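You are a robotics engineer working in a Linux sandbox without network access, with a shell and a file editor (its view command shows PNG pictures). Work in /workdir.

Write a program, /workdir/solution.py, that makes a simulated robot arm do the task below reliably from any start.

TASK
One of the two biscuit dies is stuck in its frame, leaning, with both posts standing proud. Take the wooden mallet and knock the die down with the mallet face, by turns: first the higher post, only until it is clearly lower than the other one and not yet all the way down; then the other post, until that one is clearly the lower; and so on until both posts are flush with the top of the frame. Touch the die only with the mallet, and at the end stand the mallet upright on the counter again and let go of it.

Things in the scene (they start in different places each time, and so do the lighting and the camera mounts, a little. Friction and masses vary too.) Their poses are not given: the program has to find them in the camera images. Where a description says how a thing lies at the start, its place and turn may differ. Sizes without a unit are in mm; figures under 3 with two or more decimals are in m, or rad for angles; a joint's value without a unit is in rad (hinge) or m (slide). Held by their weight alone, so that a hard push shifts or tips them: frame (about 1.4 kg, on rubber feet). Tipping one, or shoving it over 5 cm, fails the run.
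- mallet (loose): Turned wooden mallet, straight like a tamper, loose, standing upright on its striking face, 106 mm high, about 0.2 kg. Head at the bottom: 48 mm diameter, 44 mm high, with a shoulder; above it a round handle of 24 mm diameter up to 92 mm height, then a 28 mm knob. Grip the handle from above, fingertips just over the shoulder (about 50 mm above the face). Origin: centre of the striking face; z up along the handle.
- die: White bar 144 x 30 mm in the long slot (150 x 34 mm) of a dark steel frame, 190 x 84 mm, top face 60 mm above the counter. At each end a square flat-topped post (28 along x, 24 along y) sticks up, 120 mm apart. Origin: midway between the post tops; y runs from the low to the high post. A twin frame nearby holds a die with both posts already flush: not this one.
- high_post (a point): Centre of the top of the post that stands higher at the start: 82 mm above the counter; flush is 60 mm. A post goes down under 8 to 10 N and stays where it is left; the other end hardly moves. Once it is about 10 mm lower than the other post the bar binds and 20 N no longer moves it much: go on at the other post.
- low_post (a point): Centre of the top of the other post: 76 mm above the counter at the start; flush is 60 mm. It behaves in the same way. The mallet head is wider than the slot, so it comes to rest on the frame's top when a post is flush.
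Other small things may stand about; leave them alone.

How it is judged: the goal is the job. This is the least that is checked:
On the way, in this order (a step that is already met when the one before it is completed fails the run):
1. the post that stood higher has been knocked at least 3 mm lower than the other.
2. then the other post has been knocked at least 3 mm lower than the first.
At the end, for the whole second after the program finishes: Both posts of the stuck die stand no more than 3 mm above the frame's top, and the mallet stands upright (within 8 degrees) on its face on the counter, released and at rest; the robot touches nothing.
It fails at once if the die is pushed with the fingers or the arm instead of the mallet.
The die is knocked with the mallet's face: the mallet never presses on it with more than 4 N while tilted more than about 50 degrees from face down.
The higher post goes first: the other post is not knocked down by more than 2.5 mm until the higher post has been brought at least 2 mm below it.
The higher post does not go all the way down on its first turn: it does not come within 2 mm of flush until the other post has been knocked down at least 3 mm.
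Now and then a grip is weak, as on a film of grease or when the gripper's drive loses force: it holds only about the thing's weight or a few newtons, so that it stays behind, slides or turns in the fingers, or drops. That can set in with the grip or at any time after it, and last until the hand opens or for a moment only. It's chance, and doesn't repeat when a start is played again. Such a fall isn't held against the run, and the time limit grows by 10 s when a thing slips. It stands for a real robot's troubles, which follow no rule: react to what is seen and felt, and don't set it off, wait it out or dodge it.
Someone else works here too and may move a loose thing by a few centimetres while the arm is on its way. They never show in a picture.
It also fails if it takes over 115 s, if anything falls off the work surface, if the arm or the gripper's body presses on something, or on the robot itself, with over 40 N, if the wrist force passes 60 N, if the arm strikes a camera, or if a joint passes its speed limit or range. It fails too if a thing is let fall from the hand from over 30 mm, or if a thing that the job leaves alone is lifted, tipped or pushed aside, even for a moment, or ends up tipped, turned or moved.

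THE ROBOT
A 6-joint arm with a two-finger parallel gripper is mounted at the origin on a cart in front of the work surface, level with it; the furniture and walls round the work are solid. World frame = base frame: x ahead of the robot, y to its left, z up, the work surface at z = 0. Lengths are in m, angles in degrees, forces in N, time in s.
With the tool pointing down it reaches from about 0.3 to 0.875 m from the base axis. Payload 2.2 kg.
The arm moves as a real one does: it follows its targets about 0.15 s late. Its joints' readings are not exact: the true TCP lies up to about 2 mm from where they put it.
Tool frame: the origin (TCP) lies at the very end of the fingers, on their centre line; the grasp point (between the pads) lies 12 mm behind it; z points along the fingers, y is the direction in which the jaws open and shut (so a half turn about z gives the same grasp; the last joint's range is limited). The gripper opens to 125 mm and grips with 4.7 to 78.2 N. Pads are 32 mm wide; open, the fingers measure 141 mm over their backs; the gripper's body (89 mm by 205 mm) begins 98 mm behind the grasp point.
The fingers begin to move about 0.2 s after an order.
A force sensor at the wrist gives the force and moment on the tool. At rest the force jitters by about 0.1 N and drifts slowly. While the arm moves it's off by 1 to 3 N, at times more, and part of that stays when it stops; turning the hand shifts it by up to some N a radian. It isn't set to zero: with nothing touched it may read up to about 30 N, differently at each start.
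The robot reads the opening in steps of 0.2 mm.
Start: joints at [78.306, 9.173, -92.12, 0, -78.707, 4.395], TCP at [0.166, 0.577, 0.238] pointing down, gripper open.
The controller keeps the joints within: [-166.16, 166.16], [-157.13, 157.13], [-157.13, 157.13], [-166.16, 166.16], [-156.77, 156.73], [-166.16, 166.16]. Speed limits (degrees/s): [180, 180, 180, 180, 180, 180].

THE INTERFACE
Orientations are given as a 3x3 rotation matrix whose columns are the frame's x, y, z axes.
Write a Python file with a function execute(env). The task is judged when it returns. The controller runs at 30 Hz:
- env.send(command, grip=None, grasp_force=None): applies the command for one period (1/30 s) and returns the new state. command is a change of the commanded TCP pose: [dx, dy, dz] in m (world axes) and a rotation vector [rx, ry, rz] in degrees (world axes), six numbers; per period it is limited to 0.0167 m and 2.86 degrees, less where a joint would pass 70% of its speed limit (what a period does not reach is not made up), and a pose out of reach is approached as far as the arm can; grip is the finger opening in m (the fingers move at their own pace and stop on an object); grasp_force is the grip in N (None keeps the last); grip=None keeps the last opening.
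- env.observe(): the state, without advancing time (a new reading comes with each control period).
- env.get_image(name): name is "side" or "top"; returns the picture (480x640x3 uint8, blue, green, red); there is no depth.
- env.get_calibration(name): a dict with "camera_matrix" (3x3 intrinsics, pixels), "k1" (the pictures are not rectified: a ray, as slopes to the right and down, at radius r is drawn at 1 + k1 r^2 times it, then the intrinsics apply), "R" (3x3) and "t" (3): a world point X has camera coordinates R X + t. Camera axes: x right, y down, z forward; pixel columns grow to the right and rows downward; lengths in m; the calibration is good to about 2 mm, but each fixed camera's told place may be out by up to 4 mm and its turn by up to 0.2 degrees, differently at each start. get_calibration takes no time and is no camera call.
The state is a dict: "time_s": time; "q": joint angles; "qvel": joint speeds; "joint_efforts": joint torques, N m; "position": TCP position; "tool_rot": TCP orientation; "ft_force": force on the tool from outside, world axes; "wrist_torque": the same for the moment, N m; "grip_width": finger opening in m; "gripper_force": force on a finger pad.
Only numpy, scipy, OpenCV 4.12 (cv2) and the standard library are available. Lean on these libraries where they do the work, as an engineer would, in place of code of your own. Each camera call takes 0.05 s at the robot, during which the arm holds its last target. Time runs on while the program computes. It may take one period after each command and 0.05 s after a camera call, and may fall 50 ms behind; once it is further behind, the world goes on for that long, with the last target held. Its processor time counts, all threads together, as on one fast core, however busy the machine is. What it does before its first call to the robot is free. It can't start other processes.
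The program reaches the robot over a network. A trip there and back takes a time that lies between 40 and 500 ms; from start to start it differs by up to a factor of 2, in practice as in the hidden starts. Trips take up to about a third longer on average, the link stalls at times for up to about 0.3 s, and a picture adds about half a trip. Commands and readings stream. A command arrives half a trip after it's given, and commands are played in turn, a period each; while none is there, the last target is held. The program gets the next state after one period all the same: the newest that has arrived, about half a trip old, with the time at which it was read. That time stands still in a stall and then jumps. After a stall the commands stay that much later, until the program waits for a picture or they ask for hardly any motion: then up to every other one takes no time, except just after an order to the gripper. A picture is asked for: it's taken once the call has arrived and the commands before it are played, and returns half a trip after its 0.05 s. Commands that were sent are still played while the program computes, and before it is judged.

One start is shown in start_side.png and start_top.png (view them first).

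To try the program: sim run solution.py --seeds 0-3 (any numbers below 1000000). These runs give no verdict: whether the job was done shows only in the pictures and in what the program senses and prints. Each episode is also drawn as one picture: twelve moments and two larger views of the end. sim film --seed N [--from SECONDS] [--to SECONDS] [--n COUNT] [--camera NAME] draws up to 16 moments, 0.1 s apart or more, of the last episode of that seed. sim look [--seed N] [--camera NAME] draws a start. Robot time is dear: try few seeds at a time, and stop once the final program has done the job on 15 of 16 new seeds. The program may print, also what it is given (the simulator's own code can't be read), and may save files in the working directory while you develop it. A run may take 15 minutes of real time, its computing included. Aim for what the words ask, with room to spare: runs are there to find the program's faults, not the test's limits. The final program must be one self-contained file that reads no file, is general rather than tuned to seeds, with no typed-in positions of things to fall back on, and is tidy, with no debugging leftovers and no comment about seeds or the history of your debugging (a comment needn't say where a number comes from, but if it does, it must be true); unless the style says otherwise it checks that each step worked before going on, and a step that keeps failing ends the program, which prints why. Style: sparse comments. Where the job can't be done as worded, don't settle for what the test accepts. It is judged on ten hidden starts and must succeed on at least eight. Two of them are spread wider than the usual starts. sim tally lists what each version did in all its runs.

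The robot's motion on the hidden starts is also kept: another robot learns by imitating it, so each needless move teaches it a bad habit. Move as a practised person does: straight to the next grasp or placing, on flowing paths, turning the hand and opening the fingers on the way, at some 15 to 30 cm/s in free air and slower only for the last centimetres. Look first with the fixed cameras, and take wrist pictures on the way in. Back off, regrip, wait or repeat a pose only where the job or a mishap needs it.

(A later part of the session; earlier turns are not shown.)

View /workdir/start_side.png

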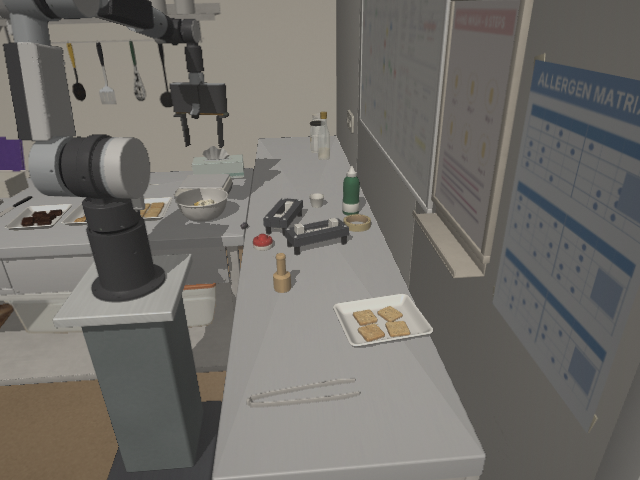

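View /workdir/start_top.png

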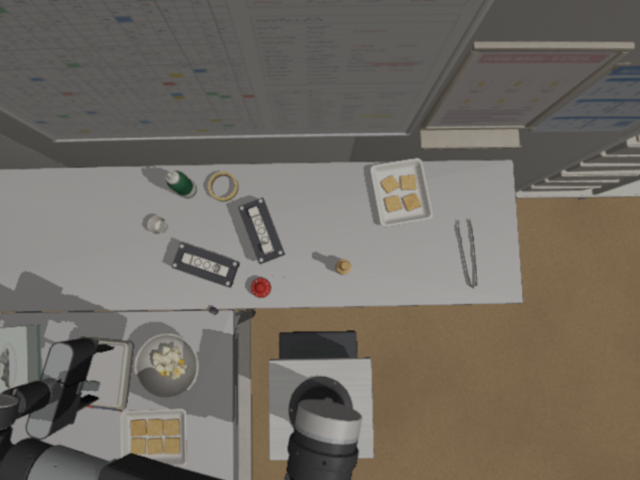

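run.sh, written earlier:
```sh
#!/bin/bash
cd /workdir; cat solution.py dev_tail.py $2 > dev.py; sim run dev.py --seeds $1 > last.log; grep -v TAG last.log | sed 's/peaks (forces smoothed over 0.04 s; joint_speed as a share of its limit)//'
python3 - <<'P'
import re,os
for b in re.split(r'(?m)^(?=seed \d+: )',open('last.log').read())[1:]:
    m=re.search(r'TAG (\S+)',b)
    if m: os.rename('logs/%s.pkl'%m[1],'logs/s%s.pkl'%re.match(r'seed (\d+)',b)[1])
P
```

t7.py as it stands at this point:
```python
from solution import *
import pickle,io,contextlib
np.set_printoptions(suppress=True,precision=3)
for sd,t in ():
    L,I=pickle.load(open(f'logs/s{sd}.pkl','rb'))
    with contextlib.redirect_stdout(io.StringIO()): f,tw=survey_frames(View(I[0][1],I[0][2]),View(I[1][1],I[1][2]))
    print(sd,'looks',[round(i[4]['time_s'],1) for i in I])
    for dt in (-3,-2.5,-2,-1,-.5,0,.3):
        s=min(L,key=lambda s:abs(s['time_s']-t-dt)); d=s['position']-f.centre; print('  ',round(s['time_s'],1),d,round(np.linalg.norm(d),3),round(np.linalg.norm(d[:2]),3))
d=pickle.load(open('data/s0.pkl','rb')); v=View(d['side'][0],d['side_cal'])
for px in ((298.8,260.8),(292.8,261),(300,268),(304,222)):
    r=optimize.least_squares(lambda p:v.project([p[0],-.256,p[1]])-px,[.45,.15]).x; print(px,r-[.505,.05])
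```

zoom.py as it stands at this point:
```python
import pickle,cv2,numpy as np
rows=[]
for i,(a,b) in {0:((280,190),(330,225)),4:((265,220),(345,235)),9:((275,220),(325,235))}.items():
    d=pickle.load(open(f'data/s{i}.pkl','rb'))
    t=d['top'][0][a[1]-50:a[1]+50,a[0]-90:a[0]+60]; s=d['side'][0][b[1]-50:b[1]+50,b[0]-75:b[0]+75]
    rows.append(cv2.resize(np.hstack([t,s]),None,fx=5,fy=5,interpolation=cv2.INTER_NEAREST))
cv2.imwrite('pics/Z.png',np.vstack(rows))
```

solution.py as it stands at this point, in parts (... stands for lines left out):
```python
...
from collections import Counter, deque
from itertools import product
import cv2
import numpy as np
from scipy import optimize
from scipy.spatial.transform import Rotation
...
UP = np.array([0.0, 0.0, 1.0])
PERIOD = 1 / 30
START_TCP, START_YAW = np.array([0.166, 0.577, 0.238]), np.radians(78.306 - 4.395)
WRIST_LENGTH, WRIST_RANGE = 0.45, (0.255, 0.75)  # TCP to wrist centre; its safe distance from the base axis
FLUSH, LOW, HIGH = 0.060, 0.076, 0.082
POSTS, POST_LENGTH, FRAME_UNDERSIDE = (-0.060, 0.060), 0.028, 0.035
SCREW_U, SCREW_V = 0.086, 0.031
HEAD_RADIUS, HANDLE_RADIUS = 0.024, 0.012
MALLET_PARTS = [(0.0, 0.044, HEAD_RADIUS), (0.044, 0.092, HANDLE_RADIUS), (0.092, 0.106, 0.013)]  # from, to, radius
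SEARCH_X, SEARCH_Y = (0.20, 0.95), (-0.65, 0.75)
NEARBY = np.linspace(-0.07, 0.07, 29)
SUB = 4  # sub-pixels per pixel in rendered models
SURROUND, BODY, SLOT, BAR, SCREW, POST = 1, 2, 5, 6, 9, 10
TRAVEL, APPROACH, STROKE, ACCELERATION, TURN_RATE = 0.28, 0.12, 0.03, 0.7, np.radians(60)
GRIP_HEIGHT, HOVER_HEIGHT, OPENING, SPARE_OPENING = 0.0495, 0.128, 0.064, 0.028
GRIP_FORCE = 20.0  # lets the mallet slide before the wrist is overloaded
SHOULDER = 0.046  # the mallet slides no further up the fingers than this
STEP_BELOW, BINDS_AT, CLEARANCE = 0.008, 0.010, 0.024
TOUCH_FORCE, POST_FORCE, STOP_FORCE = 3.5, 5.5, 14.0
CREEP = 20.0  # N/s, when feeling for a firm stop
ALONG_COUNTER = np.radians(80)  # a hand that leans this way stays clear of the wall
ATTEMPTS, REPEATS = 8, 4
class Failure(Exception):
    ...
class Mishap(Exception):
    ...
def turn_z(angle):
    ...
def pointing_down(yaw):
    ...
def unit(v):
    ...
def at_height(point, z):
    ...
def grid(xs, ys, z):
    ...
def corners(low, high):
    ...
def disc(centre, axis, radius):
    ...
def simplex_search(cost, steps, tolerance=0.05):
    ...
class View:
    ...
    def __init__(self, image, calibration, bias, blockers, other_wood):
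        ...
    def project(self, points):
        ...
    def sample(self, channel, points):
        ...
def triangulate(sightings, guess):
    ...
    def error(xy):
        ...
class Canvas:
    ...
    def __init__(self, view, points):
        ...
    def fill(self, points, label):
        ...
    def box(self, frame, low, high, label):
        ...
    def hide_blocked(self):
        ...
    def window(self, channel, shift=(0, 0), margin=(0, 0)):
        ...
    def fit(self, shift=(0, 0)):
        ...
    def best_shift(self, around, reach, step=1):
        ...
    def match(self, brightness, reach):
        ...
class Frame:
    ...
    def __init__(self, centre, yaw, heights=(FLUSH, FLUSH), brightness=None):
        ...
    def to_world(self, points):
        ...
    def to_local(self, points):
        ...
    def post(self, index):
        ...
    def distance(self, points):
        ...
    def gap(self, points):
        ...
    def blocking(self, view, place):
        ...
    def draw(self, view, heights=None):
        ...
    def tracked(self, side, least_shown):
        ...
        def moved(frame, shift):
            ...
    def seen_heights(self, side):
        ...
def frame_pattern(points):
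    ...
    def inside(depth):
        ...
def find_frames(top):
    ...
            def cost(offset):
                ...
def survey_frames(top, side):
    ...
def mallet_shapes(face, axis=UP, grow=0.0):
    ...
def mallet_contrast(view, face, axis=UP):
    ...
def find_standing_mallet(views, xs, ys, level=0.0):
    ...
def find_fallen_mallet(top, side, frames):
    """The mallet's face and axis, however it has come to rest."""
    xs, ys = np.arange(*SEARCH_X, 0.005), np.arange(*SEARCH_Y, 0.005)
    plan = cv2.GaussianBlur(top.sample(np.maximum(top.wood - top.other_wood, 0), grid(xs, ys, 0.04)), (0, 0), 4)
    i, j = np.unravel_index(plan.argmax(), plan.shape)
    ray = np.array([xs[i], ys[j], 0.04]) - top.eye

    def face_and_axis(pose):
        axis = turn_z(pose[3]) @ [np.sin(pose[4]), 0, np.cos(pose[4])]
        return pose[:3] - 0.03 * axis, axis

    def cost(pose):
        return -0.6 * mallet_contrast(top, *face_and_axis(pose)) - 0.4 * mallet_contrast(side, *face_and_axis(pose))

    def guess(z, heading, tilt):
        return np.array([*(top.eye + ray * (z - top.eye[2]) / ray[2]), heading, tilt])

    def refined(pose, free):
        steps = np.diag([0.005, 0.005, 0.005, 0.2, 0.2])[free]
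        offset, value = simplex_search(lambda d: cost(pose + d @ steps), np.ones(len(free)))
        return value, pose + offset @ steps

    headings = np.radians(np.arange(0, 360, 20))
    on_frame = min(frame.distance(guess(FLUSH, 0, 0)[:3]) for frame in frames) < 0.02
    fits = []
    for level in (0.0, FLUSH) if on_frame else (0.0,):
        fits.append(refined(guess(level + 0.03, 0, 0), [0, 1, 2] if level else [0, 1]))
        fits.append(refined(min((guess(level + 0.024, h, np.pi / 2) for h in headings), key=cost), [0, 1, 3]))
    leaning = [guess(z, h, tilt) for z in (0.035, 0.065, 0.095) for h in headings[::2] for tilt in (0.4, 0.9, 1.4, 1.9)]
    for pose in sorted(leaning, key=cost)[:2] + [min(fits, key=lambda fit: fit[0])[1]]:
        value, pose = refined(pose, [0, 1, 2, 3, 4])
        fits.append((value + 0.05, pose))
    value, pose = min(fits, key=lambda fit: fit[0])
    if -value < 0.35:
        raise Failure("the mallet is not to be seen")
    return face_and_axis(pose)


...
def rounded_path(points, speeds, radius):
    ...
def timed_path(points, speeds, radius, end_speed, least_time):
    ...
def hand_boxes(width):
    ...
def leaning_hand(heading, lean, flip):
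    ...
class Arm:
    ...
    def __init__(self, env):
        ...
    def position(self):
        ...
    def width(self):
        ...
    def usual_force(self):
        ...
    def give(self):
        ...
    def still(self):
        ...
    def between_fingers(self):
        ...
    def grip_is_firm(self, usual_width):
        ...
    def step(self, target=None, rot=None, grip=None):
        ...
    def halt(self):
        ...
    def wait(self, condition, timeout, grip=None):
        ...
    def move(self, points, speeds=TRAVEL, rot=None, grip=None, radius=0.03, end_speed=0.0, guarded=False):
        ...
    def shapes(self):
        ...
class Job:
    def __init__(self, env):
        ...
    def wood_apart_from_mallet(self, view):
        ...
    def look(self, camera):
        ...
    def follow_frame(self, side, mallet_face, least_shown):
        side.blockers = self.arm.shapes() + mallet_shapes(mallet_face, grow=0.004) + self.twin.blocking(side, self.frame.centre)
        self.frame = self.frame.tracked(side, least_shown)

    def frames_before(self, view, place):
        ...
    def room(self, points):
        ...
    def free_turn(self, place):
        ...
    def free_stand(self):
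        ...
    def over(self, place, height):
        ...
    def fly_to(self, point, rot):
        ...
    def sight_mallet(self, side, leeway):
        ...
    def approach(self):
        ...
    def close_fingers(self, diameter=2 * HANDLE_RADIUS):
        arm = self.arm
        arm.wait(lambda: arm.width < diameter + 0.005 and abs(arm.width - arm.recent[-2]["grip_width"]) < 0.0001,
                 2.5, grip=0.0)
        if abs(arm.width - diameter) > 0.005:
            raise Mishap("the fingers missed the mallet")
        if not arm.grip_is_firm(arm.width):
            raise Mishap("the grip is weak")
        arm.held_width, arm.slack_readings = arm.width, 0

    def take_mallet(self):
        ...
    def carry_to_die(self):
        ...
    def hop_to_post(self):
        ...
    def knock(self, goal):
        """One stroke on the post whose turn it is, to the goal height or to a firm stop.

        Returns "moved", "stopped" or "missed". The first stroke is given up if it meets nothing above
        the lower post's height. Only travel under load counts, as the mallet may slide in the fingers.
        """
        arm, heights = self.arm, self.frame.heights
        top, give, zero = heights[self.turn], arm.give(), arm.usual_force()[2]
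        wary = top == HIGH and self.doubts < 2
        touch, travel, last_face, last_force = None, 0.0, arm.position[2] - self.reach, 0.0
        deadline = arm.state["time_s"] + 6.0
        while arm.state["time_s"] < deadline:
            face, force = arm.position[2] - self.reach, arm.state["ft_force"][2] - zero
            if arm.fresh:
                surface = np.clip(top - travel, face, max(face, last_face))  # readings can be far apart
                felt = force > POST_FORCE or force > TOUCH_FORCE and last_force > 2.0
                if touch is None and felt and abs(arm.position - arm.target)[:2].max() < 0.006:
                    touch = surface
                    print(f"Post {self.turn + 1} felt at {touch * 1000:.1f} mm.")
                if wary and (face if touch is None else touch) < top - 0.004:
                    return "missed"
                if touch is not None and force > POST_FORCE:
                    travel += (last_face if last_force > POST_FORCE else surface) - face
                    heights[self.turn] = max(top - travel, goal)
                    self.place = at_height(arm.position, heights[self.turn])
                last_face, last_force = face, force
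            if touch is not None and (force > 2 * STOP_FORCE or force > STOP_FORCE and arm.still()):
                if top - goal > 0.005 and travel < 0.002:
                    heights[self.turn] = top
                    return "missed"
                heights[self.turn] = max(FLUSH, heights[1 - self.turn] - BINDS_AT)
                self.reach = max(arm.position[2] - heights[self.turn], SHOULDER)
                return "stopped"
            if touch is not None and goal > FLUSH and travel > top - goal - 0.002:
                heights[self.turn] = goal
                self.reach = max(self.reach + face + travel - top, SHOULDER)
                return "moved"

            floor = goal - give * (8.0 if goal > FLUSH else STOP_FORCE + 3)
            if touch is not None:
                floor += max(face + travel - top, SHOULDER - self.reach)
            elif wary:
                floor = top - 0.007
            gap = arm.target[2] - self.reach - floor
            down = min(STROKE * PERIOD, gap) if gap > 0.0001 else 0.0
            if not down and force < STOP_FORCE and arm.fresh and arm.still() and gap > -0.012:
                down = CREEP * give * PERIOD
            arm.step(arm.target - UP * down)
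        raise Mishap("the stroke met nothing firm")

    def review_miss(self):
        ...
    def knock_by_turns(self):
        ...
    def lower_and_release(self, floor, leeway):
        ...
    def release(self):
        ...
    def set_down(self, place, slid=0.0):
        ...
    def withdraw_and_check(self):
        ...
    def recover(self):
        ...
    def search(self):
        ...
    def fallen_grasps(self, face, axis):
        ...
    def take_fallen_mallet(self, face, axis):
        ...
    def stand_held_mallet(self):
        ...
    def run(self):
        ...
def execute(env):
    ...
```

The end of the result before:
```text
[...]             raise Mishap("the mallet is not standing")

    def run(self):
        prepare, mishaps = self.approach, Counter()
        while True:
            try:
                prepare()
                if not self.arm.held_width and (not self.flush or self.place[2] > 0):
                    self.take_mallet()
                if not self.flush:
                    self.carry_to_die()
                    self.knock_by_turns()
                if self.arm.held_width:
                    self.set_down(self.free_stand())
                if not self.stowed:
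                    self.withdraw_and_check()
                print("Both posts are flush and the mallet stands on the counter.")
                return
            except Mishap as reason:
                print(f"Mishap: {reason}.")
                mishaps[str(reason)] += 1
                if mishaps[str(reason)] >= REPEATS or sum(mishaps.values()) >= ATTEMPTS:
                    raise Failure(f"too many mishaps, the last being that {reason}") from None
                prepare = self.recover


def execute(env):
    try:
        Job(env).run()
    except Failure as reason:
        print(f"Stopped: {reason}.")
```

```bash
cd /workdir; python3 - <<'E'
import pickle,numpy as np
for sd in [1,3,4,5,6,7,9,10,21,23,24,25,26]:
    L,I=pickle.load(open(f'logs/s{sd}.pkl','rb')); k0=I[3][3]
    z=np.array([s['position'][2] for s in L])[k0:]; F=np.array([s['ft_force'][2] for s in L])[k0:]
    a=np.argmax(z<.1300); b=np.argmax(z<.123); zero=np.median([s['ft_force'][2] for s in L[k0-5:k0+10]])
    print(sd,np.round(np.percentile(F[a:b]-zero,[0,50,100]),1),end='; ')
s=open('solution.py').read()
def rep(a,b):
    global s
    assert s.count(a)==1,(s.count(a),a); s=s.replace(a,b)
rep("if top - goal > 0.005 and travel < 0.002:","if top - goal > 0.005 and touch - face < 0.002:")
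rep('''        arm.wait(lambda: arm.width < diameter + 0.005 and abs(arm.width - arm.recent[-2]["grip_width"]) < 0.0001,
                 2.5, grip=0.0)
''','''
        def closed():
            steady = abs(arm.width - arm.recent[-2]["grip_width"]) < 0.0001
            return arm.width < diameter - 0.005 or arm.width < diameter + 0.005 and steady and arm.between_fingers()
        arm.wait(closed, 2.5, grip=0.0)
''')
rep('''        side.blockers = self.arm.shapes() + mallet_shapes(mallet_face, grow=0.004) + self.twin.blocking(side, self.frame.centre)
''','''        side.blockers = self.arm.shapes() + mallet_shapes(mallet_face, grow=0.004)
        side.blockers += self.twin.blocking(side, self.frame.centre)
''')
rep('''    plan = cv2.GaussianBlur(top.sample(np.maximum(top.wood - top.other_wood, 0), grid(xs, ys, 0.04)), (0, 0), 4)
''','''    plan = cv2.GaussianBlur(top.sample(np.maximum(top.wood - top.other_wood, 0), grid(xs, ys, 0.04)), (0, 0), 4)
''')
open('solution.py','w').write(s)
E
echo; awk 'length>120{print FNR": "$0}' solution.py; sed -n 330,712p solution.py
```

```text

379:         left, middle, right = [views[-1].sample(views[-1].wood, grid(xs + d, ys, level + z)) for d in (-beside, 0, beside)]
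621:         side.blockers = self.arm.shapes() + mallet_shapes(mallet_face, grow=0.004) + self.twin.blocking(side, self.frame.centre)
        side.blockers = blockers + other.blocking(side, frame.centre)
        steel = frame.draw(side)
        steel.labels[(steel.labels >= POST) | np.isin(steel.labels, (SLOT, BAR))] = 0
        rough, _ = steel.best_shift((0, 0), 24, SUB)
        fits = []
        for heights in ([FLUSH, FLUSH], [HIGH, LOW], [LOW, HIGH]):
            canvas = frame.draw(side, heights)
            shift, misfit = canvas.best_shift(canvas.best_shift(rough, 4, 2)[0], 1)
            fits.append((misfit, heights, shift, canvas.fit(shift)[1]))
        leaning = min(fits[1:], key=lambda fit: fit[0])
        gains.append(fits[0][0] - leaning[0])
        _, _, shift, frame.brightness = min(fits, key=lambda fit: fit[0])
        frame.heights = leaning[1]
        middle = frame.centre + UP * FLUSH
        sightings = [(top, top.project(middle)), (side, side.project(middle) + shift / SUB)]
        middle = triangulate(sightings, middle)
        frame.centre = at_height(middle, 0.0)
        residuals.append([pixel - view.project(middle) for view, pixel in sightings])
    if max(gains) < -0.01:
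        raise Failure("neither die stands proud")
    stuck = int(np.argmax(gains))
    top.bias, side.bias = top.bias + residuals[stuck][0], side.bias + residuals[stuck][1]
    frames[1 - stuck].heights = [FLUSH, FLUSH]
    return frames[stuck], frames[1 - stuck]


def mallet_shapes(face, axis=UP, grow=0.0):
    return [np.vstack([disc(face + axis * h, axis, radius + grow) for h in (start - grow, end + grow)])
            for start, end, radius in MALLET_PARTS]


def mallet_contrast(view, face, axis=UP):
    """Wood colour inside the mallet's outline less that just outside it."""
    outer = mallet_shapes(face, axis, 0.007)
    canvas = Canvas(view, np.vstack(outer))
    for label, shapes in ((1, outer), (2, mallet_shapes(face, axis))):
        for shape in shapes:
            canvas.fill(shape, label)
    canvas.hide_blocked()
    wood, other = [cv2.warpAffine(canvas.window(channel), np.eye(2, 3) * SUB, canvas.labels.shape[::-1])
                   for channel in (view.wood, view.other_wood)]
    inside, outside = [wood[(canvas.labels == label) & (other < 0.3)] for label in (2, 1)]
    return float(inside.sum() / (len(inside) + 50) - outside.sum() / (len(outside) + 50))


def find_standing_mallet(views, xs, ys, level=0.0):
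    """The contrast and the place of the best match; the last of the views is the side view."""
    scores = 0
    for z, beside in ((0.01, 0.034), (0.03, 0.034), (0.07, 0.022), (0.09, 0.022)):
        left, middle, right = [views[-1].sample(views[-1].wood, grid(xs + d, ys, level + z)) for d in (-beside, 0, beside)]
        scores = scores + middle - (left + right) / 2
    scores = cv2.blur(scores, (3, 5))
    for top in views[:-1]:
        plan = top.sample(top.wood, grid(xs, ys, 0.04))
        scores = np.maximum(scores, 0) * (cv2.blur(plan, (7, 7)) - cv2.blur(plan, (17, 17)))
    matches = []
    while len(matches) < 4 and not any(contrast > 0.75 for contrast, _ in matches):
        i, j = np.unravel_index(scores.argmax(), scores.shape)
        scores[max(i - 8, 0):i + 9, max(j - 8, 0):j + 9] = -np.inf
        guess = np.array([xs[i], ys[j], level])
        offset, cost = simplex_search(lambda d: -np.mean([mallet_contrast(view, guess + [*d, 0]) for view in views]),
                                      [0.004, 0.008], 0.08)
        matches.append((-cost, guess + [*offset, 0]))
    return max(matches, key=lambda match: match[0])


def find_fallen_mallet(top, side, frames):
    """The mallet's face and axis, however it has come to rest."""
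    xs, ys = np.arange(*SEARCH_X, 0.005), np.arange(*SEARCH_Y, 0.005)
    plan = cv2.GaussianBlur(top.sample(np.maximum(top.wood - top.other_wood, 0), grid(xs, ys, 0.04)), (0, 0), 4)
    i, j = np.unravel_index(plan.argmax(), plan.shape)
    ray = np.array([xs[i], ys[j], 0.04]) - top.eye

    def face_and_axis(pose):
        axis = turn_z(pose[3]) @ [np.sin(pose[4]), 0, np.cos(pose[4])]
        return pose[:3] - 0.03 * axis, axis

    def cost(pose):
        return -0.6 * mallet_contrast(top, *face_and_axis(pose)) - 0.4 * mallet_contrast(side, *face_and_axis(pose))

    def guess(z, heading, tilt):
        return np.array([*(top.eye + ray * (z - top.eye[2]) / ray[2]), heading, tilt])

    def refined(pose, free):
        steps = np.diag([0.005, 0.005, 0.005, 0.2, 0.2])[free]
        offset, value = simplex_search(lambda d: cost(pose + d @ steps), np.ones(len(free)))
        return value, pose + offset @ steps

    headings = np.radians(np.arange(0, 360, 20))
    on_frame = min(frame.distance(guess(FLUSH, 0, 0)[:3]) for frame in frames) < 0.02
    fits = []
    for level in (0.0, FLUSH) if on_frame else (0.0,):
        fits.append(refined(guess(level + 0.03, 0, 0), [0, 1, 2] if level else [0, 1]))
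        fits.append(refined(min((guess(level + 0.024, h, np.pi / 2) for h in headings), key=cost), [0, 1, 3]))
    leaning = [guess(z, h, tilt) for z in (0.035, 0.065, 0.095) for h in headings[::2] for tilt in (0.4, 0.9, 1.4, 1.9)]
    for pose in sorted(leaning, key=cost)[:2] + [min(fits, key=lambda fit: fit[0])[1]]:
        value, pose = refined(pose, [0, 1, 2, 3, 4])
        fits.append((value + 0.05, pose))
    value, pose = min(fits, key=lambda fit: fit[0])
    if -value < 0.35:
        raise Failure("the mallet is not to be seen")
    return face_and_axis(pose)


# Moving

def rounded_path(points, speeds, radius):
    """Dense points along a polyline with rounded corners, and the speed limit at each."""
    path, limits = [points[0]], [speeds[0]]
    for i in range(1, len(points)):
        corner, back, on = points[i], points[i - 1] - points[i], np.zeros(3)
        cut = 0.0
        if i + 1 < len(points):
            on = points[i + 1] - corner
            room = np.linalg.norm(on) * (1.0 if i + 2 == len(points) else 0.5)
            cut = min(radius, np.linalg.norm(path[-1] - corner), room)
        entry = corner + unit(back) * cut
        count = int(np.linalg.norm(entry - path[-1]) / 0.001) + 2
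        path += list(np.linspace(path[-1], entry, count)[1:])
        limits += [speeds[i - 1]] * (count - 1)
        if cut > 0:
            t = np.linspace(0, 1, int(cut / 0.0006) + 3)[1:, None]
            path += list((1 - t) ** 2 * entry + 2 * t * (1 - t) * corner + t ** 2 * (corner + unit(on) * cut))
            limits += [max(speeds[i - 1], speeds[i])] * len(t)
    path, limits = np.array(path), np.array(limits)
    distinct = np.append(True, np.linalg.norm(np.diff(path, axis=0), axis=1) > 1e-6)
    return path[distinct], limits[distinct]


def timed_path(points, speeds, radius, end_speed, least_time):
    """One point per control period along the rounded path."""
    path, v = rounded_path(points, speeds, radius)
    steps = np.linalg.norm(np.diff(path, axis=0), axis=1)
    bend = np.linalg.norm(np.diff(np.diff(path, axis=0) / steps[:, None], axis=0), axis=1) / steps[1:]
    v[1:-1] = np.minimum(v[1:-1], np.sqrt(ACCELERATION / (bend + 1e-6)))
    v[0], v[-1] = 0.01, max(end_speed, 0.005)
    for i in range(len(steps)):
        v[i + 1] = min(v[i + 1], np.sqrt(v[i] ** 2 + 2 * ACCELERATION * steps[i]))
    for i in reversed(range(len(steps))):
        v[i] = min(v[i], np.sqrt(v[i + 1] ** 2 + 2 * ACCELERATION * steps[i]))
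    times = np.append(0, np.cumsum(2 * steps / (v[:-1] + v[1:])))
    ticks = np.linspace(0, times[-1], int(np.ceil(max(times[-1], least_time) / PERIOD)) + 1)[1:]
    return np.column_stack([np.interp(ticks, times, path[:, k]) for k in range(3)])


def hand_boxes(width):
    """Fingers, body, wrist camera and wrist as (low, high) corners in the tool frame."""
    fingers = [((-0.016, y - 0.006, -0.11), (0.016, y + 0.006, 0.0)) for y in (-width / 2 - 0.005, width / 2 + 0.005)]
    return fingers + [((-0.045, -0.103, -0.22), (0.045, 0.103, -0.11)), ((-0.065, -0.02, -0.2), (-0.04, 0.02, -0.1)),
                      ((-0.05, -0.05, -0.45), (0.05, 0.05, -0.2))]


def leaning_hand(heading, lean, flip):
    """The hand tipped by lean towards heading, its jaws level; flip is 0 or a half turn."""
    return Rotation.from_euler("ZY", [heading, lean]).as_matrix() @ pointing_down(flip)


class Arm:
    """Keeps track of the commanded pose and watches the grip."""

    def __init__(self, env):
        self.env, self.state = env, env.observe()
        self.target, self.rot = self.position.copy(), pointing_down(START_YAW)
        if np.linalg.norm(self.position - START_TCP) < 0.015:
            self.target = START_TCP.copy()  # the arm hangs a little below its target until it first moves
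        else:
            self.rot = np.array(self.state["tool_rot"])
        self.recent = deque([self.state] * 2, maxlen=15)
        self.velocity, self.fresh = np.zeros(3), True
        self.held_width, self.slack_readings = None, 0

    @property
    def position(self):
        return np.asarray(self.state["position"])

    @property
    def width(self):
        return self.state["grip_width"]

    def usual_force(self):
        return np.median([state["ft_force"] for state in self.recent], axis=0)

    def give(self):
        """Sag of the tool under its target per newton of vertical force."""
        return (self.target[:2] @ self.target[:2]) / 1460

    def still(self):
        return np.ptp([state["position"] for state in list(self.recent)[-5:]], axis=0).max() < 0.0005

    def between_fingers(self):
        return 0.018 < self.width < 0.052 and self.state["gripper_force"] > 0.5

    def grip_is_firm(self, usual_width):
        """The fingers flex, so their reading grows as the knob slides towards the tips."""
        return self.state["gripper_force"] > GRIP_FORCE / 2 and -0.002 < self.width - usual_width < 0.0005

    def step(self, target=None, rot=None, grip=None):
        target, rot = self.target if target is None else target, self.rot if rot is None else rot
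        turn = Rotation.from_matrix(rot @ self.rot.T).as_rotvec(degrees=True)
        self.velocity = target - self.target
        state = self.env.send([*self.velocity, *turn], grip, None if grip is None else GRIP_FORCE)
        self.fresh = state["time_s"] > self.state["time_s"]
        self.target, self.rot, self.state = np.array(target), rot, state
        if self.fresh:
            self.recent.append(state)
        if self.fresh and self.held_width:
            self.slack_readings = 0 if self.grip_is_firm(self.held_width) else self.slack_readings + 1
            if self.slack_readings >= 3:
                raise Mishap("the mallet slips in the fingers")

    def halt(self):
        """Comes to rest; a target that could not be reached is given up."""
        velocity = self.velocity
        for share in (0.8, 0.6, 0.4, 0.2):
            self.step(self.target + share * velocity)
        if not self.wait(lambda: self.still() and np.linalg.norm(self.position - self.target) < 0.008, 1.5):
            if self.still():
                self.target, self.rot = self.position.copy(), np.array(self.state["tool_rot"])

    def wait(self, condition, timeout, grip=None):
        deadline = self.state["time_s"] + timeout
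        while self.state["time_s"] < deadline:
            self.step(grip=grip)
            grip = None
            if condition():
                return True
        return False

    def move(self, points, speeds=TRAVEL, rot=None, grip=None, radius=0.03, end_speed=0.0, guarded=False):
        """Flows through the points, turning the hand and setting the fingers on the way."""
        speeds = np.broadcast_to(speeds, len(points))
        legs = [(self.target, 0.0)]
        for point, speed in zip(points, speeds):
            if np.linalg.norm(point - legs[-1][0]) > 0.0005:
                legs.append((point, speed))
        if len(legs) < 2:
            return
        start, zero = self.rot, self.usual_force()
        turn = Rotation.from_matrix((start if rot is None else rot) @ start.T).as_rotvec()
        points, speeds = zip(*legs)
        path = timed_path(points, speeds[1:], radius, end_speed, 1.5 * np.linalg.norm(turn) / TURN_RATE)
        for k, point in enumerate(path, 1):
            t = k / len(path)
            self.step(point, Rotation.from_rotvec(turn * t * t * (3 - 2 * t)).as_matrix() @ start, grip)
            grip = None
            if guarded and np.linalg.norm(self.state["ft_force"] - zero) > 12:
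                self.move([self.position + UP * 0.01])
                raise Mishap("the fingers bumped into something")

    def shapes(self):
        """Convex shapes that cover the hand where it is."""
        return [corners(np.subtract(low, 0.005), np.add(high, 0.005)) @ self.rot.T + self.position
                for low, high in hand_boxes(self.width)]


# The job

class Job:
    def __init__(self, env):
        self.env, self.arm = env, Arm(env)
        self.bias = dict.fromkeys(("top", "side"), np.zeros(2))
        self.other_wood = dict.fromkeys(("top", "side"), np.zeros((480, 640), np.float32))
        top, side = self.look("top"), self.look("side")
        xs, ys = np.arange(*SEARCH_X, 0.005), np.arange(*SEARCH_Y, 0.005)
        contrast, rough = find_standing_mallet([top, side], xs, ys)
        if contrast < 0.5:
            raise Failure("the mallet is not to be seen")
        side.blockers = mallet_shapes(rough, grow=0.004)
        self.frame, self.twin = survey_frames(top, side)
        side.blockers = self.frames_before(side, rough)
        self.bias = {"top": top.bias, "side": side.bias}
        _, self.place = find_standing_mallet([top, side], rough[0] + NEARBY, rough[1] + NEARBY)  # where it last stood
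        self.stand = self.place  # its spot on the counter
        self.other_wood = {"top": self.wood_apart_from_mallet(top), "side": self.wood_apart_from_mallet(side)}
        self.reach = GRIP_HEIGHT  # from the fingertips down to the mallet's face
        self.turn, self.flush, self.stowed = int(np.argmax(self.frame.heights)), False, False
        self.righting = None  # how to stand up a mallet that was taken lying down
        self.doubts = 0  # how often the higher post was not felt where it was seen

    def wood_apart_from_mallet(self, view):
        wood = cv2.dilate(view.wood, np.ones((3, 3)))
        outline = view.project(np.vstack(mallet_shapes(self.place, grow=0.012)))
        return cv2.fillConvexPoly(wood, cv2.convexHull(np.int32(outline)), 0)

    def look(self, camera):
        image = self.env.get_image(camera)
        self.arm.state = self.env.observe()
        return View(image, self.env.get_calibration(camera), self.bias[camera], self.arm.shapes(),
                    self.other_wood[camera])

    def follow_frame(self, side, mallet_face, least_shown):
        side.blockers = self.arm.shapes() + mallet_shapes(mallet_face, grow=0.004) + self.twin.blocking(side, self.frame.centre)
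        self.frame = self.frame.tracked(side, least_shown)

    def frames_before(self, view, place):
        return self.frame.blocking(view, place) + self.twin.blocking(view, place)

    def room(self, points):
        return np.minimum(self.frame.distance(points), self.twin.distance(points))

    def free_turn(self, place):
        """The least turned hand whose open fingers clear the frames."""
        if place[2] > 0:
            return pointing_down(0.0)
        fingers = grid(np.linspace(-0.016, 0.016, 3), np.array([-1, 1]) * (OPENING / 2 + 0.009), 0.0)
        return pointing_down(max(np.radians([0, 20, -20, 40, -40, 60, -60, 90]),
                                 key=lambda yaw: min(0.012, self.room(fingers @ turn_z(yaw).T + place).min())))

    def free_stand(self):
        """The mallet's own spot, or the nearest clear one if a frame has been moved up to it."""
        spots = self.stand + grid(NEARBY, NEARBY, 0.0).reshape(-1, 3)
        spots = spots[self.room(spots) > min(0.042, self.room(spots).max() - 0.001)]
        return spots[np.linalg.norm(spots - self.stand, axis=1).argmin()]

    def over(self, place, height):
        """The TCP position that puts the mallet's face at this height over a place."""
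        return at_height(place, height + self.reach)

    def fly_to(self, point, rot):
        """With the hand empty, on a bow that keeps clear of the robot's base."""
        arm = self.arm
        middle = (arm.target + point)[:2] / 2
        bow = middle * max(1.0, 0.44 / np.linalg.norm(middle))
        arm.move([at_height(bow, max(arm.target[2], point[2]) - 0.02), point], rot=rot, grip=OPENING, radius=0.4)

    def sight_mallet(self, side, leeway):
        """Whether the mallet still stands within leeway of its place, which is brought up to date."""
        side.blockers += self.frames_before(side, self.place)
        contrast, seen = find_standing_mallet([side], self.place[0] + NEARBY, self.place[1] + NEARBY, self.place[2])
        away = np.linalg.norm(seen - self.place)
        if contrast < 0.62 or away > leeway:
            return False
        if away > 0.008:
            print("The mallet has shifted.")
            self.place = seen
        return True

    def approach(self):
        self.fly_to(self.place + UP * HOVER_HEIGHT, self.free_turn(self.place))
        side = self.look("side")
        if not self.sight_mallet(side, 0.08):
            raise Mishap("the mallet is not where it was")
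        self.stand = self.place
        self.follow_frame(side, self.place, 0.55)

    def close_fingers(self, diameter=2 * HANDLE_RADIUS):
        arm = self.arm
        arm.wait(lambda: arm.width < diameter + 0.005 and abs(arm.width - arm.recent[-2]["grip_width"]) < 0.0001,
                 2.5, grip=0.0)
        if abs(arm.width - diameter) > 0.005:
            raise Mishap("the fingers missed the mallet")
        if not arm.grip_is_firm(arm.width):
            raise Mishap("the grip is weak")
        arm.held_width, arm.slack_readings = arm.width, 0

    def take_mallet(self):
        arm, way = self.arm, [self.place + UP * GRIP_HEIGHT]
        if np.linalg.norm((arm.target - self.place)[:2]) > 0.004:
            way.insert(0, at_height(self.place, min(arm.target[2], self.place[2] + HOVER_HEIGHT) - 0.004))
        arm.move(way, APPROACH, self.free_turn(self.place), radius=0.015, guarded=True)
        self.close_fingers()
        self.reach = arm.position[2] - self.place[2]

    def carry_to_die(self):
        """Stops over the post whose turn it is, to see if the frame was moved or the mallet has slid."""
        arm, post = self.arm, self.frame.post(self.turn)
        lift = HIGH + CLEARANCE + min(0.012, np.linalg.norm((arm.target - post)[:2]) / 10)
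        arm.move([self.over(arm.target, max(lift, arm.target[2] - self.reach)), self.over(post, HIGH + CLEARANCE)],
                 rot=pointing_down(0.0), radius=0.04)
        side, face = self.look("side"), arm.position - UP * self.reach
        lower = max(np.arange(0, 0.045, 0.005), key=lambda d: mallet_contrast(side, face - UP * d))
        (across, more), cost = simplex_search(
            lambda d: -mallet_contrast(side, face + [d[0], 0, -lower - d[1]]), [0.003, 0.003], 0.2)
        lower += more
        if -cost > 0.5 and lower > 0.009:
            print(f"The mallet has slid down {lower * 1000:.0f} mm.")
            self.reach += lower - 0.005  # errs towards an early touch
        self.follow_frame(side, face + [across, 0, -lower], 0.15)

    def hop_to_post(self):
        arm, post = self.arm, self.frame.post(self.turn)
        way, speeds = [self.over(post, self.frame.heights[self.turn] + 0.006)], [2 * STROKE]
        if np.linalg.norm((arm.target - post)[:2]) > 0.004:
Traceback (most recent call last):
  File "<stdin>", line 3, in <module>
IndexError: list index out of range
```

```bash
cd /workdir; python3 - <<'E'
s=open('solution.py').read()
def rep(a,b):
    global s
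    assert s.count(a)==1,(s.count(a),a); s=s.replace(a,b)
rep("if top - goal > 0.005 and travel < 0.002:","if top - goal > 0.005 and touch - face < 0.002:")
rep('''        arm.wait(lambda: arm.width < diameter + 0.005 and abs(arm.width - arm.recent[-2]["grip_width"]) < 0.0001,
                 2.5, grip=0.0)
''','''
        def closed():
            steady = abs(arm.width - arm.recent[-2]["grip_width"]) < 0.0001
            return arm.width < diameter - 0.005 or arm.width < diameter + 0.005 and steady and arm.between_fingers()
        arm.wait(closed, 2.5, grip=0.0)
''')
rep('''        side.blockers = self.arm.shapes() + mallet_shapes(mallet_face, grow=0.004) + self.twin.blocking(side, self.frame.centre)
''','''        side.blockers = self.arm.shapes() + mallet_shapes(mallet_face, grow=0.004)
        side.blockers += self.twin.blocking(side, self.frame.centre)
''')
rep("    scores = 0\n","    side, scores = views[-1], 0\n")
rep("[views[-1].sample(views[-1].wood, grid(xs + d","[side.sample(side.wood, grid(xs + d")
rep('''        """The fingers flex, so their reading grows as the knob slides towards the tips."""''','''        """The opening reads wider as the mallet slides towards the fingertips."""''')
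open('solution.py','w').write(s)
E
awk 'length>120{print FNR": "$0}' solution.py; python3 - <<'E'
import pickle,numpy as np
for sd in [3,4,5,6,7,9,10,21,23,24,25,26]:
    L,I=pickle.load(open(f'logs/s{sd}.pkl','rb')); k0=I[3][3]
    z=np.array([s['position'][2] for s in L])[k0:]; F=np.array([s['ft_force'][2] for s in L])[k0:]
    a=np.argmax(z<.1300); b=np.argmax(z<.123); zero=np.median([s['ft_force'][2] for s in L[k0-5:k0+10]])
    print(sd,np.round(np.percentile(F[a:b]-zero,[0,50,100]),1),end='; ')
E
cat > m_weak.py <<'E'
_send=_Rec.send
def _s(s,c,grip=None,f=None):
    if not hasattr(s,'t0') and len(s.I)==4 and s.p[2]<.108: s.t0=1; f=4.7
    return _send(s,c,grip,f)
_Rec.send=_s
E
echo; ./run.sh 28 m_weak.py;  ./run.sh 13 m_drop.py
```

```text
3 [6.7 8.  8.5]; 4 [6.1 8.3 8.7]; 5 [6.  7.8 8.5]; 6 [6.  7.8 8.5]; 7 [5.8 8.  8.7]; 9 [6.2 8.1 8.9]; 10 [5.9 7.7 8.3]; 21 [6.5 7.8 9. ]; 23 [6.4 7.4 8.5]; 24 [5.8 7.1 8.3]; 25 [6.2 7.8 9. ]; 26 [6.9 7.8 8.8]; 
seed 28: ran (27.67 s, 0.69 s of it while the program computed)
  : {'wrist_N': 25.69, 'joint_speed': 0.24}
  printed:
    Post 1 felt at 82.0 mm.
    Post 1 is down to about 68 mm.
    Post 2 felt at 76.6 mm.
    Mishap: the mallet slips in the fingers.
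    Post 2 felt at 63.8 mm.
    Post 2 is down to about 60 mm.
    Post 1 felt at 68.0 mm.
    Post 1 is down to about 60 mm.
    Both posts are flush and the mallet stands on the counter.
      grip 6.5:34.1/0 6.5:25.2/14 6.6:24.6/20 13.2:25.0/5 13.2:25.4/5 15.0:36.2/0 15.1:27.4/0 15.1:24.8/20 15.1:24.6/20
seed 28 drawn, picture: /workdir/pics/film_52_28.png
1 run
seed 13: ran (54.1 s, 1.77 s of it while the program computed)
  : {'wrist_N': 18.41, 'joint_speed': 0.33}; upsets: ['frame was moved 32 mm at 10.7 s']
  printed:
    Mishap: the mallet slips in the fingers.
    The frame has been moved.
    The mallet has fallen over.
    The mallet has shifted.
    Post 1 felt at 89.0 mm.
    Post 1 is down to about 68 mm.
    Post 2 felt at 76.6 mm.
    Post 2 is down to about 60 mm.
    Post 1 felt at 68.0 mm.
    Post 1 is down to about 60 mm.
    Both posts are flush and the mallet stands on the counter.
      grip 6.1:36.2/0 6.1:31.9/0 6.1:24.8/20 6.2:24.6/20 7.8:25.0/0 7.8:28.8/0 7.9:31.9/0 7.9:32.9/0 8.0:33.3/0 8.0:33.7/0 8.0:33.9/0 8.0:30.7/0 8.1:24.6/0 8.1:9.1/0 8.2:4.5/0 8.2:1.6/0 8.3:0.8/0 8.3:0.4/0 36.4:38.4/0 36.5:29.6/0 36.5:24.8/20 36.5:24.6/20 38.5:24.8/14 38.5:24.6/20
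seed 13 drawn, picture: /workdir/pics/film_53_13.png
1 run
```

```bash
cd /workdir; sim run solution.py --seeds 100-107 | sed 's/peaks (forces smoothed over 0.04 s; joint_speed as a share of its limit)//' | tee f1.log
```

```text
seed 100: ran (20.98 s, 0.57 s of it while the program computed)
  : {'wrist_N': 17.85, 'joint_speed': 0.22}
  printed:
    Post 1 felt at 82.8 mm.
    Post 1 is down to about 68 mm.
    Post 2 felt at 75.9 mm.
    Post 2 is down to about 60 mm.
    Post 1 felt at 68.2 mm.
    Post 1 is down to about 60 mm.
    Both posts are flush and the mallet stands on the counter.
seed 101: ran (23.97 s, 0.53 s of it while the program computed)
  : {'wrist_N': 15.51, 'joint_speed': 0.23}
  printed:
    Post 2 felt at 82.8 mm.
    Post 2 is down to about 68 mm.
    Post 1 felt at 76.4 mm.
    Post 1 is down to about 60 mm.
    Post 2 felt at 68.0 mm.
    Post 2 is down to about 60 mm.
    Both posts are flush and the mallet stands on the counter.
seed 102: ran (23.38 s, 0.66 s of it while the program computed)
  : {'wrist_N': 15.84, 'joint_speed': 0.22}; upsets: ['frame was moved 26 mm at 3.3 s']
  printed:
    The frame has been moved.
    Post 2 felt at 82.1 mm.
    Post 2 is down to about 68 mm.
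    Post 1 felt at 76.0 mm.
    Post 1 is down to about 60 mm.
    Post 2 felt at 68.1 mm.
    Post 2 is down to about 60 mm.
    Both posts are flush and the mallet stands on the counter.
seed 103: ran (23.28 s, 0.43 s of it while the program computed)
  : {'wrist_N': 19.32, 'joint_speed': 0.22}; upsets: ['frame was moved 18 mm at 8.8 s']
  printed:
    The frame has been moved.
    Post 1 felt at 82.1 mm.
    Post 1 is down to about 68 mm.
    Post 2 felt at 76.2 mm.
    Post 2 is down to about 60 mm.
    Post 1 felt at 67.7 mm.
    Post 1 is down to about 60 mm.
    Both posts are flush and the mallet stands on the counter.
seed 104: ran (22.47 s, 0.53 s of it while the program computed)
  : {'wrist_N': 19.04, 'joint_speed': 0.22}
  printed:
    Post 1 felt at 82.8 mm.
    Post 1 is down to about 68 mm.
    Post 2 felt at 76.0 mm.
    Post 2 is down to about 60 mm.
    Post 1 felt at 68.0 mm.
    Post 1 is down to about 60 mm.
    Both posts are flush and the mallet stands on the counter.
seed 105: ran (22.23 s, 0.57 s of it while the program computed)
  : {'wrist_N': 15.75, 'joint_speed': 0.21}; upsets: ['frame was moved 29 mm at 7.5 s']
  printed:
    The frame has been moved.
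    Post 2 felt at 82.4 mm.
    Post 2 is down to about 68 mm.
    Post 1 felt at 76.2 mm.
    Post 1 is down to about 60 mm.
    Post 2 felt at 68.0 mm.
    Post 2 is down to about 60 mm.
    Both posts are flush and the mallet stands on the counter.
seed 106: ran (24.45 s, 0.43 s of it while the program computed)
  : {'wrist_N': 17.21, 'joint_speed': 0.22}
  printed:
    Post 2 felt at 82.5 mm.
    Post 2 is down to about 68 mm.
    Post 1 felt at 76.0 mm.
    Post 1 is down to about 60 mm.
    Post 2 felt at 68.0 mm.
    Post 2 is down to about 60 mm.
    Both posts are flush and the mallet stands on the counter.
seed 107: ran (22.87 s, 0.46 s of it while the program computed)
  : {'wrist_N': 15.54, 'joint_speed': 0.21}
  printed:
    Post 2 felt at 82.0 mm.
    Post 2 is down to about 68 mm.
    Post 1 felt at 76.1 mm.
    Post 1 is down to about 60 mm.
    Post 2 felt at 68.0 mm.
    Post 2 is down to about 60 mm.
    Both posts are flush and the mallet stands on the counter.
seed 100 drawn, picture: /workdir/pics/film_61_100.png
seed 101 drawn, picture: /workdir/pics/film_61_101.png
seed 102 drawn, picture: /workdir/pics/film_61_102.png
seed 103 drawn, picture: /workdir/pics/film_61_103.png
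seed 104 drawn, picture: /workdir/pics/film_61_104.png
seed 105 drawn, picture: /workdir/pics/film_61_105.png
seed 106 drawn, picture: /workdir/pics/film_61_106.png
seed 107 drawn, picture: /workdir/pics/film_61_107.png
8 run
```

```bash
cd /workdir; sim run solution.py --seeds 108-115 | sed 's/peaks (forces smoothed over 0.04 s; joint_speed as a share of its limit)//' | tee f2.log | grep -v drawn; python3 - <<'E'
import cv2,glob,numpy as np
T=[]
for sd in range(100,116):
    im=cv2.imread(glob.glob(f'pics/film_*_{sd}.png')[-1]); c=cv2.resize(im[675+130:675+340,600+200:600+400],None,fx=2,fy=2,interpolation=cv2.INTER_CUBIC)
    cv2.putText(c,str(sd),(5,20),0,.7,(0,255,255),2); T.append(c)
cv2.imwrite('pics/Z.png',np.vstack([np.hstack(T[i:i+4]) for i in range(0,16,4)]))
E
```

View /workdir/pics/Z.png

```text
seed 108: ran (21.0 s, 0.57 s of it while the program computed)
  : {'wrist_N': 17.21, 'joint_speed': 0.32}; upsets: ['frame was moved 27 mm at 3.3 s']
  printed:
    The frame has been moved.
    Post 2 felt at 82.2 mm.
    Post 2 is down to about 68 mm.
    Post 1 felt at 76.1 mm.
    Post 1 is down to about 60 mm.
    Post 2 felt at 68.0 mm.
    Post 2 is down to about 60 mm.
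    Both posts are flush and the mallet stands on the counter.
seed 109: ran (22.92 s, 0.55 s of it while the program computed)
  : {'wrist_N': 16.17, 'joint_speed': 0.22}
  printed:
    Post 2 felt at 82.6 mm.
    Post 2 is down to about 68 mm.
    Post 1 felt at 76.0 mm.
    Post 1 is down to about 60 mm.
    Post 2 felt at 68.0 mm.
    Post 2 is down to about 60 mm.
    Both posts are flush and the mallet stands on the counter.
seed 110: ran (23.94 s, 0.65 s of it while the program computed)
  : {'wrist_N': 16.65, 'joint_speed': 0.22}
  printed:
    Post 2 felt at 82.5 mm.
    Post 2 is down to about 68 mm.
    Post 1 felt at 76.1 mm.
    Post 1 is down to about 60 mm.
    Post 2 felt at 68.0 mm.
    Post 2 is down to about 60 mm.
    Both posts are flush and the mallet stands on the counter.
seed 111: ran (21.12 s, 0.55 s of it while the program computed)
  : {'wrist_N': 17.27, 'joint_speed': 0.22}
  printed:
    Post 2 felt at 82.0 mm.
    Post 2 is down to about 68 mm.
    Post 1 felt at 76.5 mm.
    Post 1 is down to about 60 mm.
    Post 2 felt at 67.7 mm.
    Post 2 is down to about 60 mm.
    Both posts are flush and the mallet stands on the counter.
seed 112: ran (20.92 s, 0.55 s of it while the program computed)
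  : {'wrist_N': 13.88, 'joint_speed': 0.23}
  printed:
    Post 1 felt at 82.0 mm.
    Post 1 is down to about 68 mm.
    Post 2 felt at 76.5 mm.
    Post 2 is down to about 60 mm.
    Post 1 felt at 67.9 mm.
    Post 1 is down to about 60 mm.
    Both posts are flush and the mallet stands on the counter.
seed 113: ran (22.24 s, 0.54 s of it while the program computed)
  : {'wrist_N': 15.95, 'joint_speed': 0.19}
  printed:
    Post 2 felt at 82.0 mm.
    Post 2 is down to about 68 mm.
    Post 1 felt at 76.1 mm.
    Post 1 is down to about 60 mm.
    Post 2 felt at 68.0 mm.
    Post 2 is down to about 60 mm.
    Both posts are flush and the mallet stands on the counter.
seed 114: ran (25.66 s, 1.06 s of it while the program computed)
  : {'wrist_N': 14.21, 'joint_speed': 0.24}
  printed:
    Post 2 felt at 82.4 mm.
    Post 2 is down to about 68 mm.
    Post 1 felt at 76.4 mm.
    Post 1 is down to about 60 mm.
    Post 2 felt at 67.5 mm.
    Post 2 is down to about 60 mm.
    Both posts are flush and the mallet stands on the counter.
seed 115: ran (23.34 s, 0.43 s of it while the program computed)
  : {'wrist_N': 16.48, 'joint_speed': 0.22}
  printed:
    Post 1 felt at 82.2 mm.
    Post 1 is down to about 68 mm.
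    Post 2 felt at 76.0 mm.
    Post 2 is down to about 60 mm.
    Post 1 felt at 68.0 mm.
    Post 1 is down to about 60 mm.
    Both posts are flush and the mallet stands on the counter.
8 run
```

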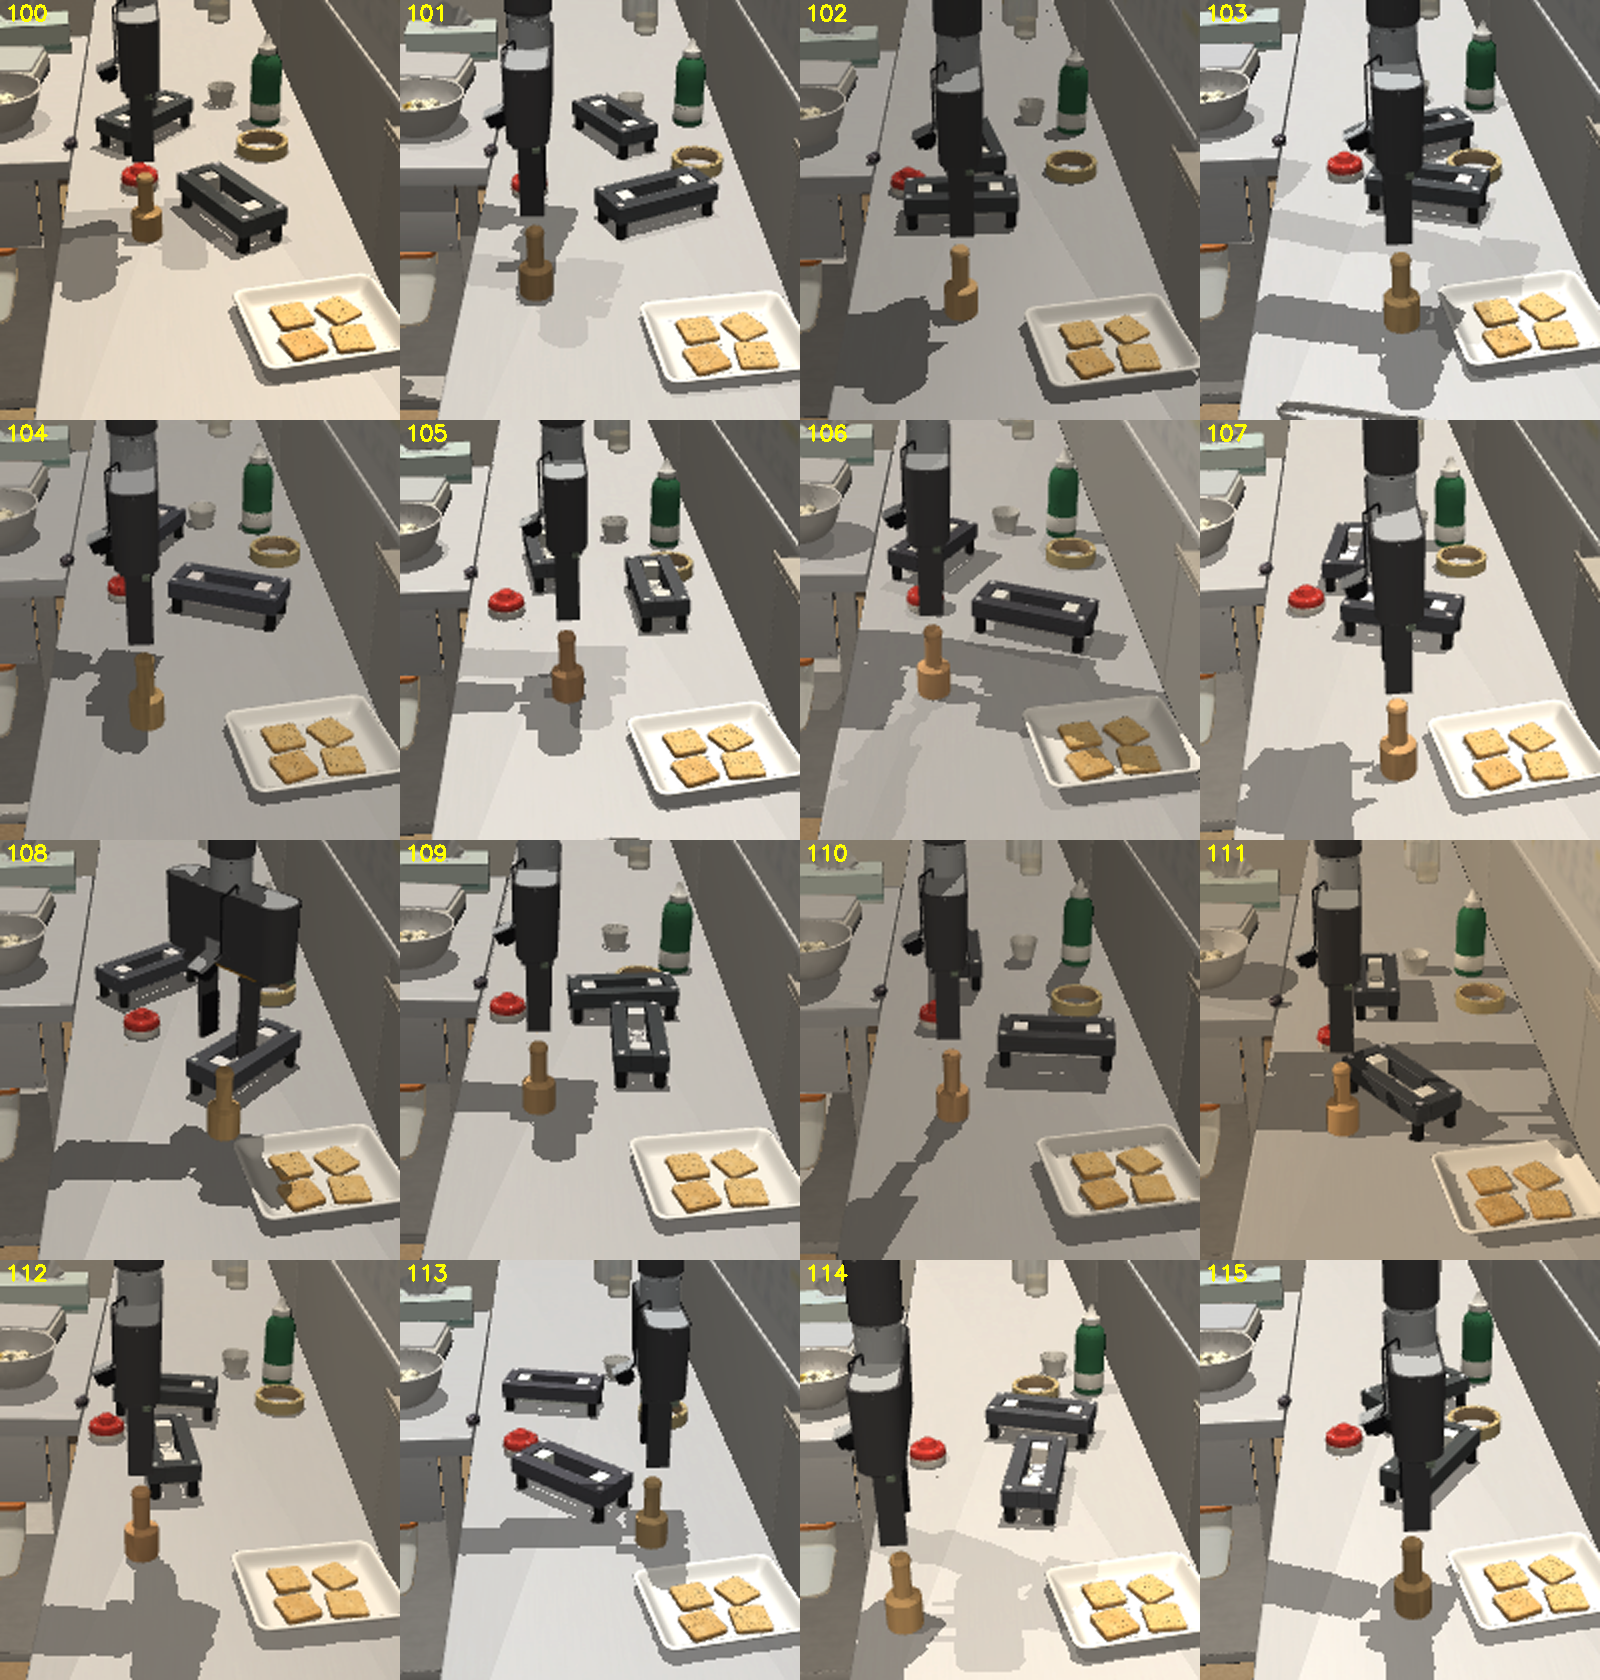

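```bash
cd /workdir; sim tally | tail -25; grep -n -i -E "DEV|seed|pickle|open\(" solution.py; wc -l solution.py; mkdir -p scratch; mv data logs *.log *.pkl run.sh scratch/ 2>/dev/null; for f in *.py; do [ $f != solution.py ] && mv $f scratch/; done; rm -rf __pycache__; ls
```

```text
versions 1-6: 18 runs
version 7, dev.py: 4 runs, on seeds 1-4; peak wrist force 18 N, highest fall 0 mm, largest shift of a thing to be left alone 0 mm
version 8, dev.py: 3 runs, on seeds 0-2; peak wrist force 43 N, highest fall 0 mm, largest shift of a thing to be left alone 1 mm
version 9, dev.py: 8 runs, on seeds 5-12; peak wrist force 19 N, highest fall 0 mm, largest shift of a thing to be left alone 0 mm
version 10, dev.py: 3 runs, on seeds 13-15; peak wrist force 65 N, highest fall 80 mm, largest shift of a thing to be left alone 0 mm
version 11, dev.py: 3 runs, on seeds 13,16-17; peak wrist force 20 N, highest fall 91 mm, largest shift of a thing to be left alone 0 mm
version 12, dev.py: 2 runs, on seeds 13,16; peak wrist force 30 N, highest fall 70 mm, largest shift of a thing to be left alone 0 mm
version 13, dev.py: 1 runs, on seeds 18; peak wrist force 19 N, highest fall 0 mm, largest shift of a thing to be left alone 0 mm
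version 14, dev.py: 1 runs, on seeds 19; peak wrist force 20 N, highest fall 0 mm, largest shift of a thing to be left alone 0 mm
version 15, dev.py: 8 runs, on seeds 20-27; peak wrist force 19 N, highest fall 0 mm, largest shift of a thing to be left alone 0 mm
version 16, dev.py: 1 runs, on seeds 28; peak wrist force 26 N, highest fall 0 mm, largest shift of a thing to be left alone 0 mm
version 17, dev.py: 1 runs, on seeds 13; peak wrist force 18 N, highest fall 48 mm, largest shift of a thing to be left alone 0 mm
version 18, solution.py as it stands: 16 runs, on seeds 100-115; peak wrist force 19 N, highest fall 0 mm, largest shift of a thing to be left alone 1 mm
987 solution.py
pics
scratch
solution.py
start_side.png
start_top.png
```

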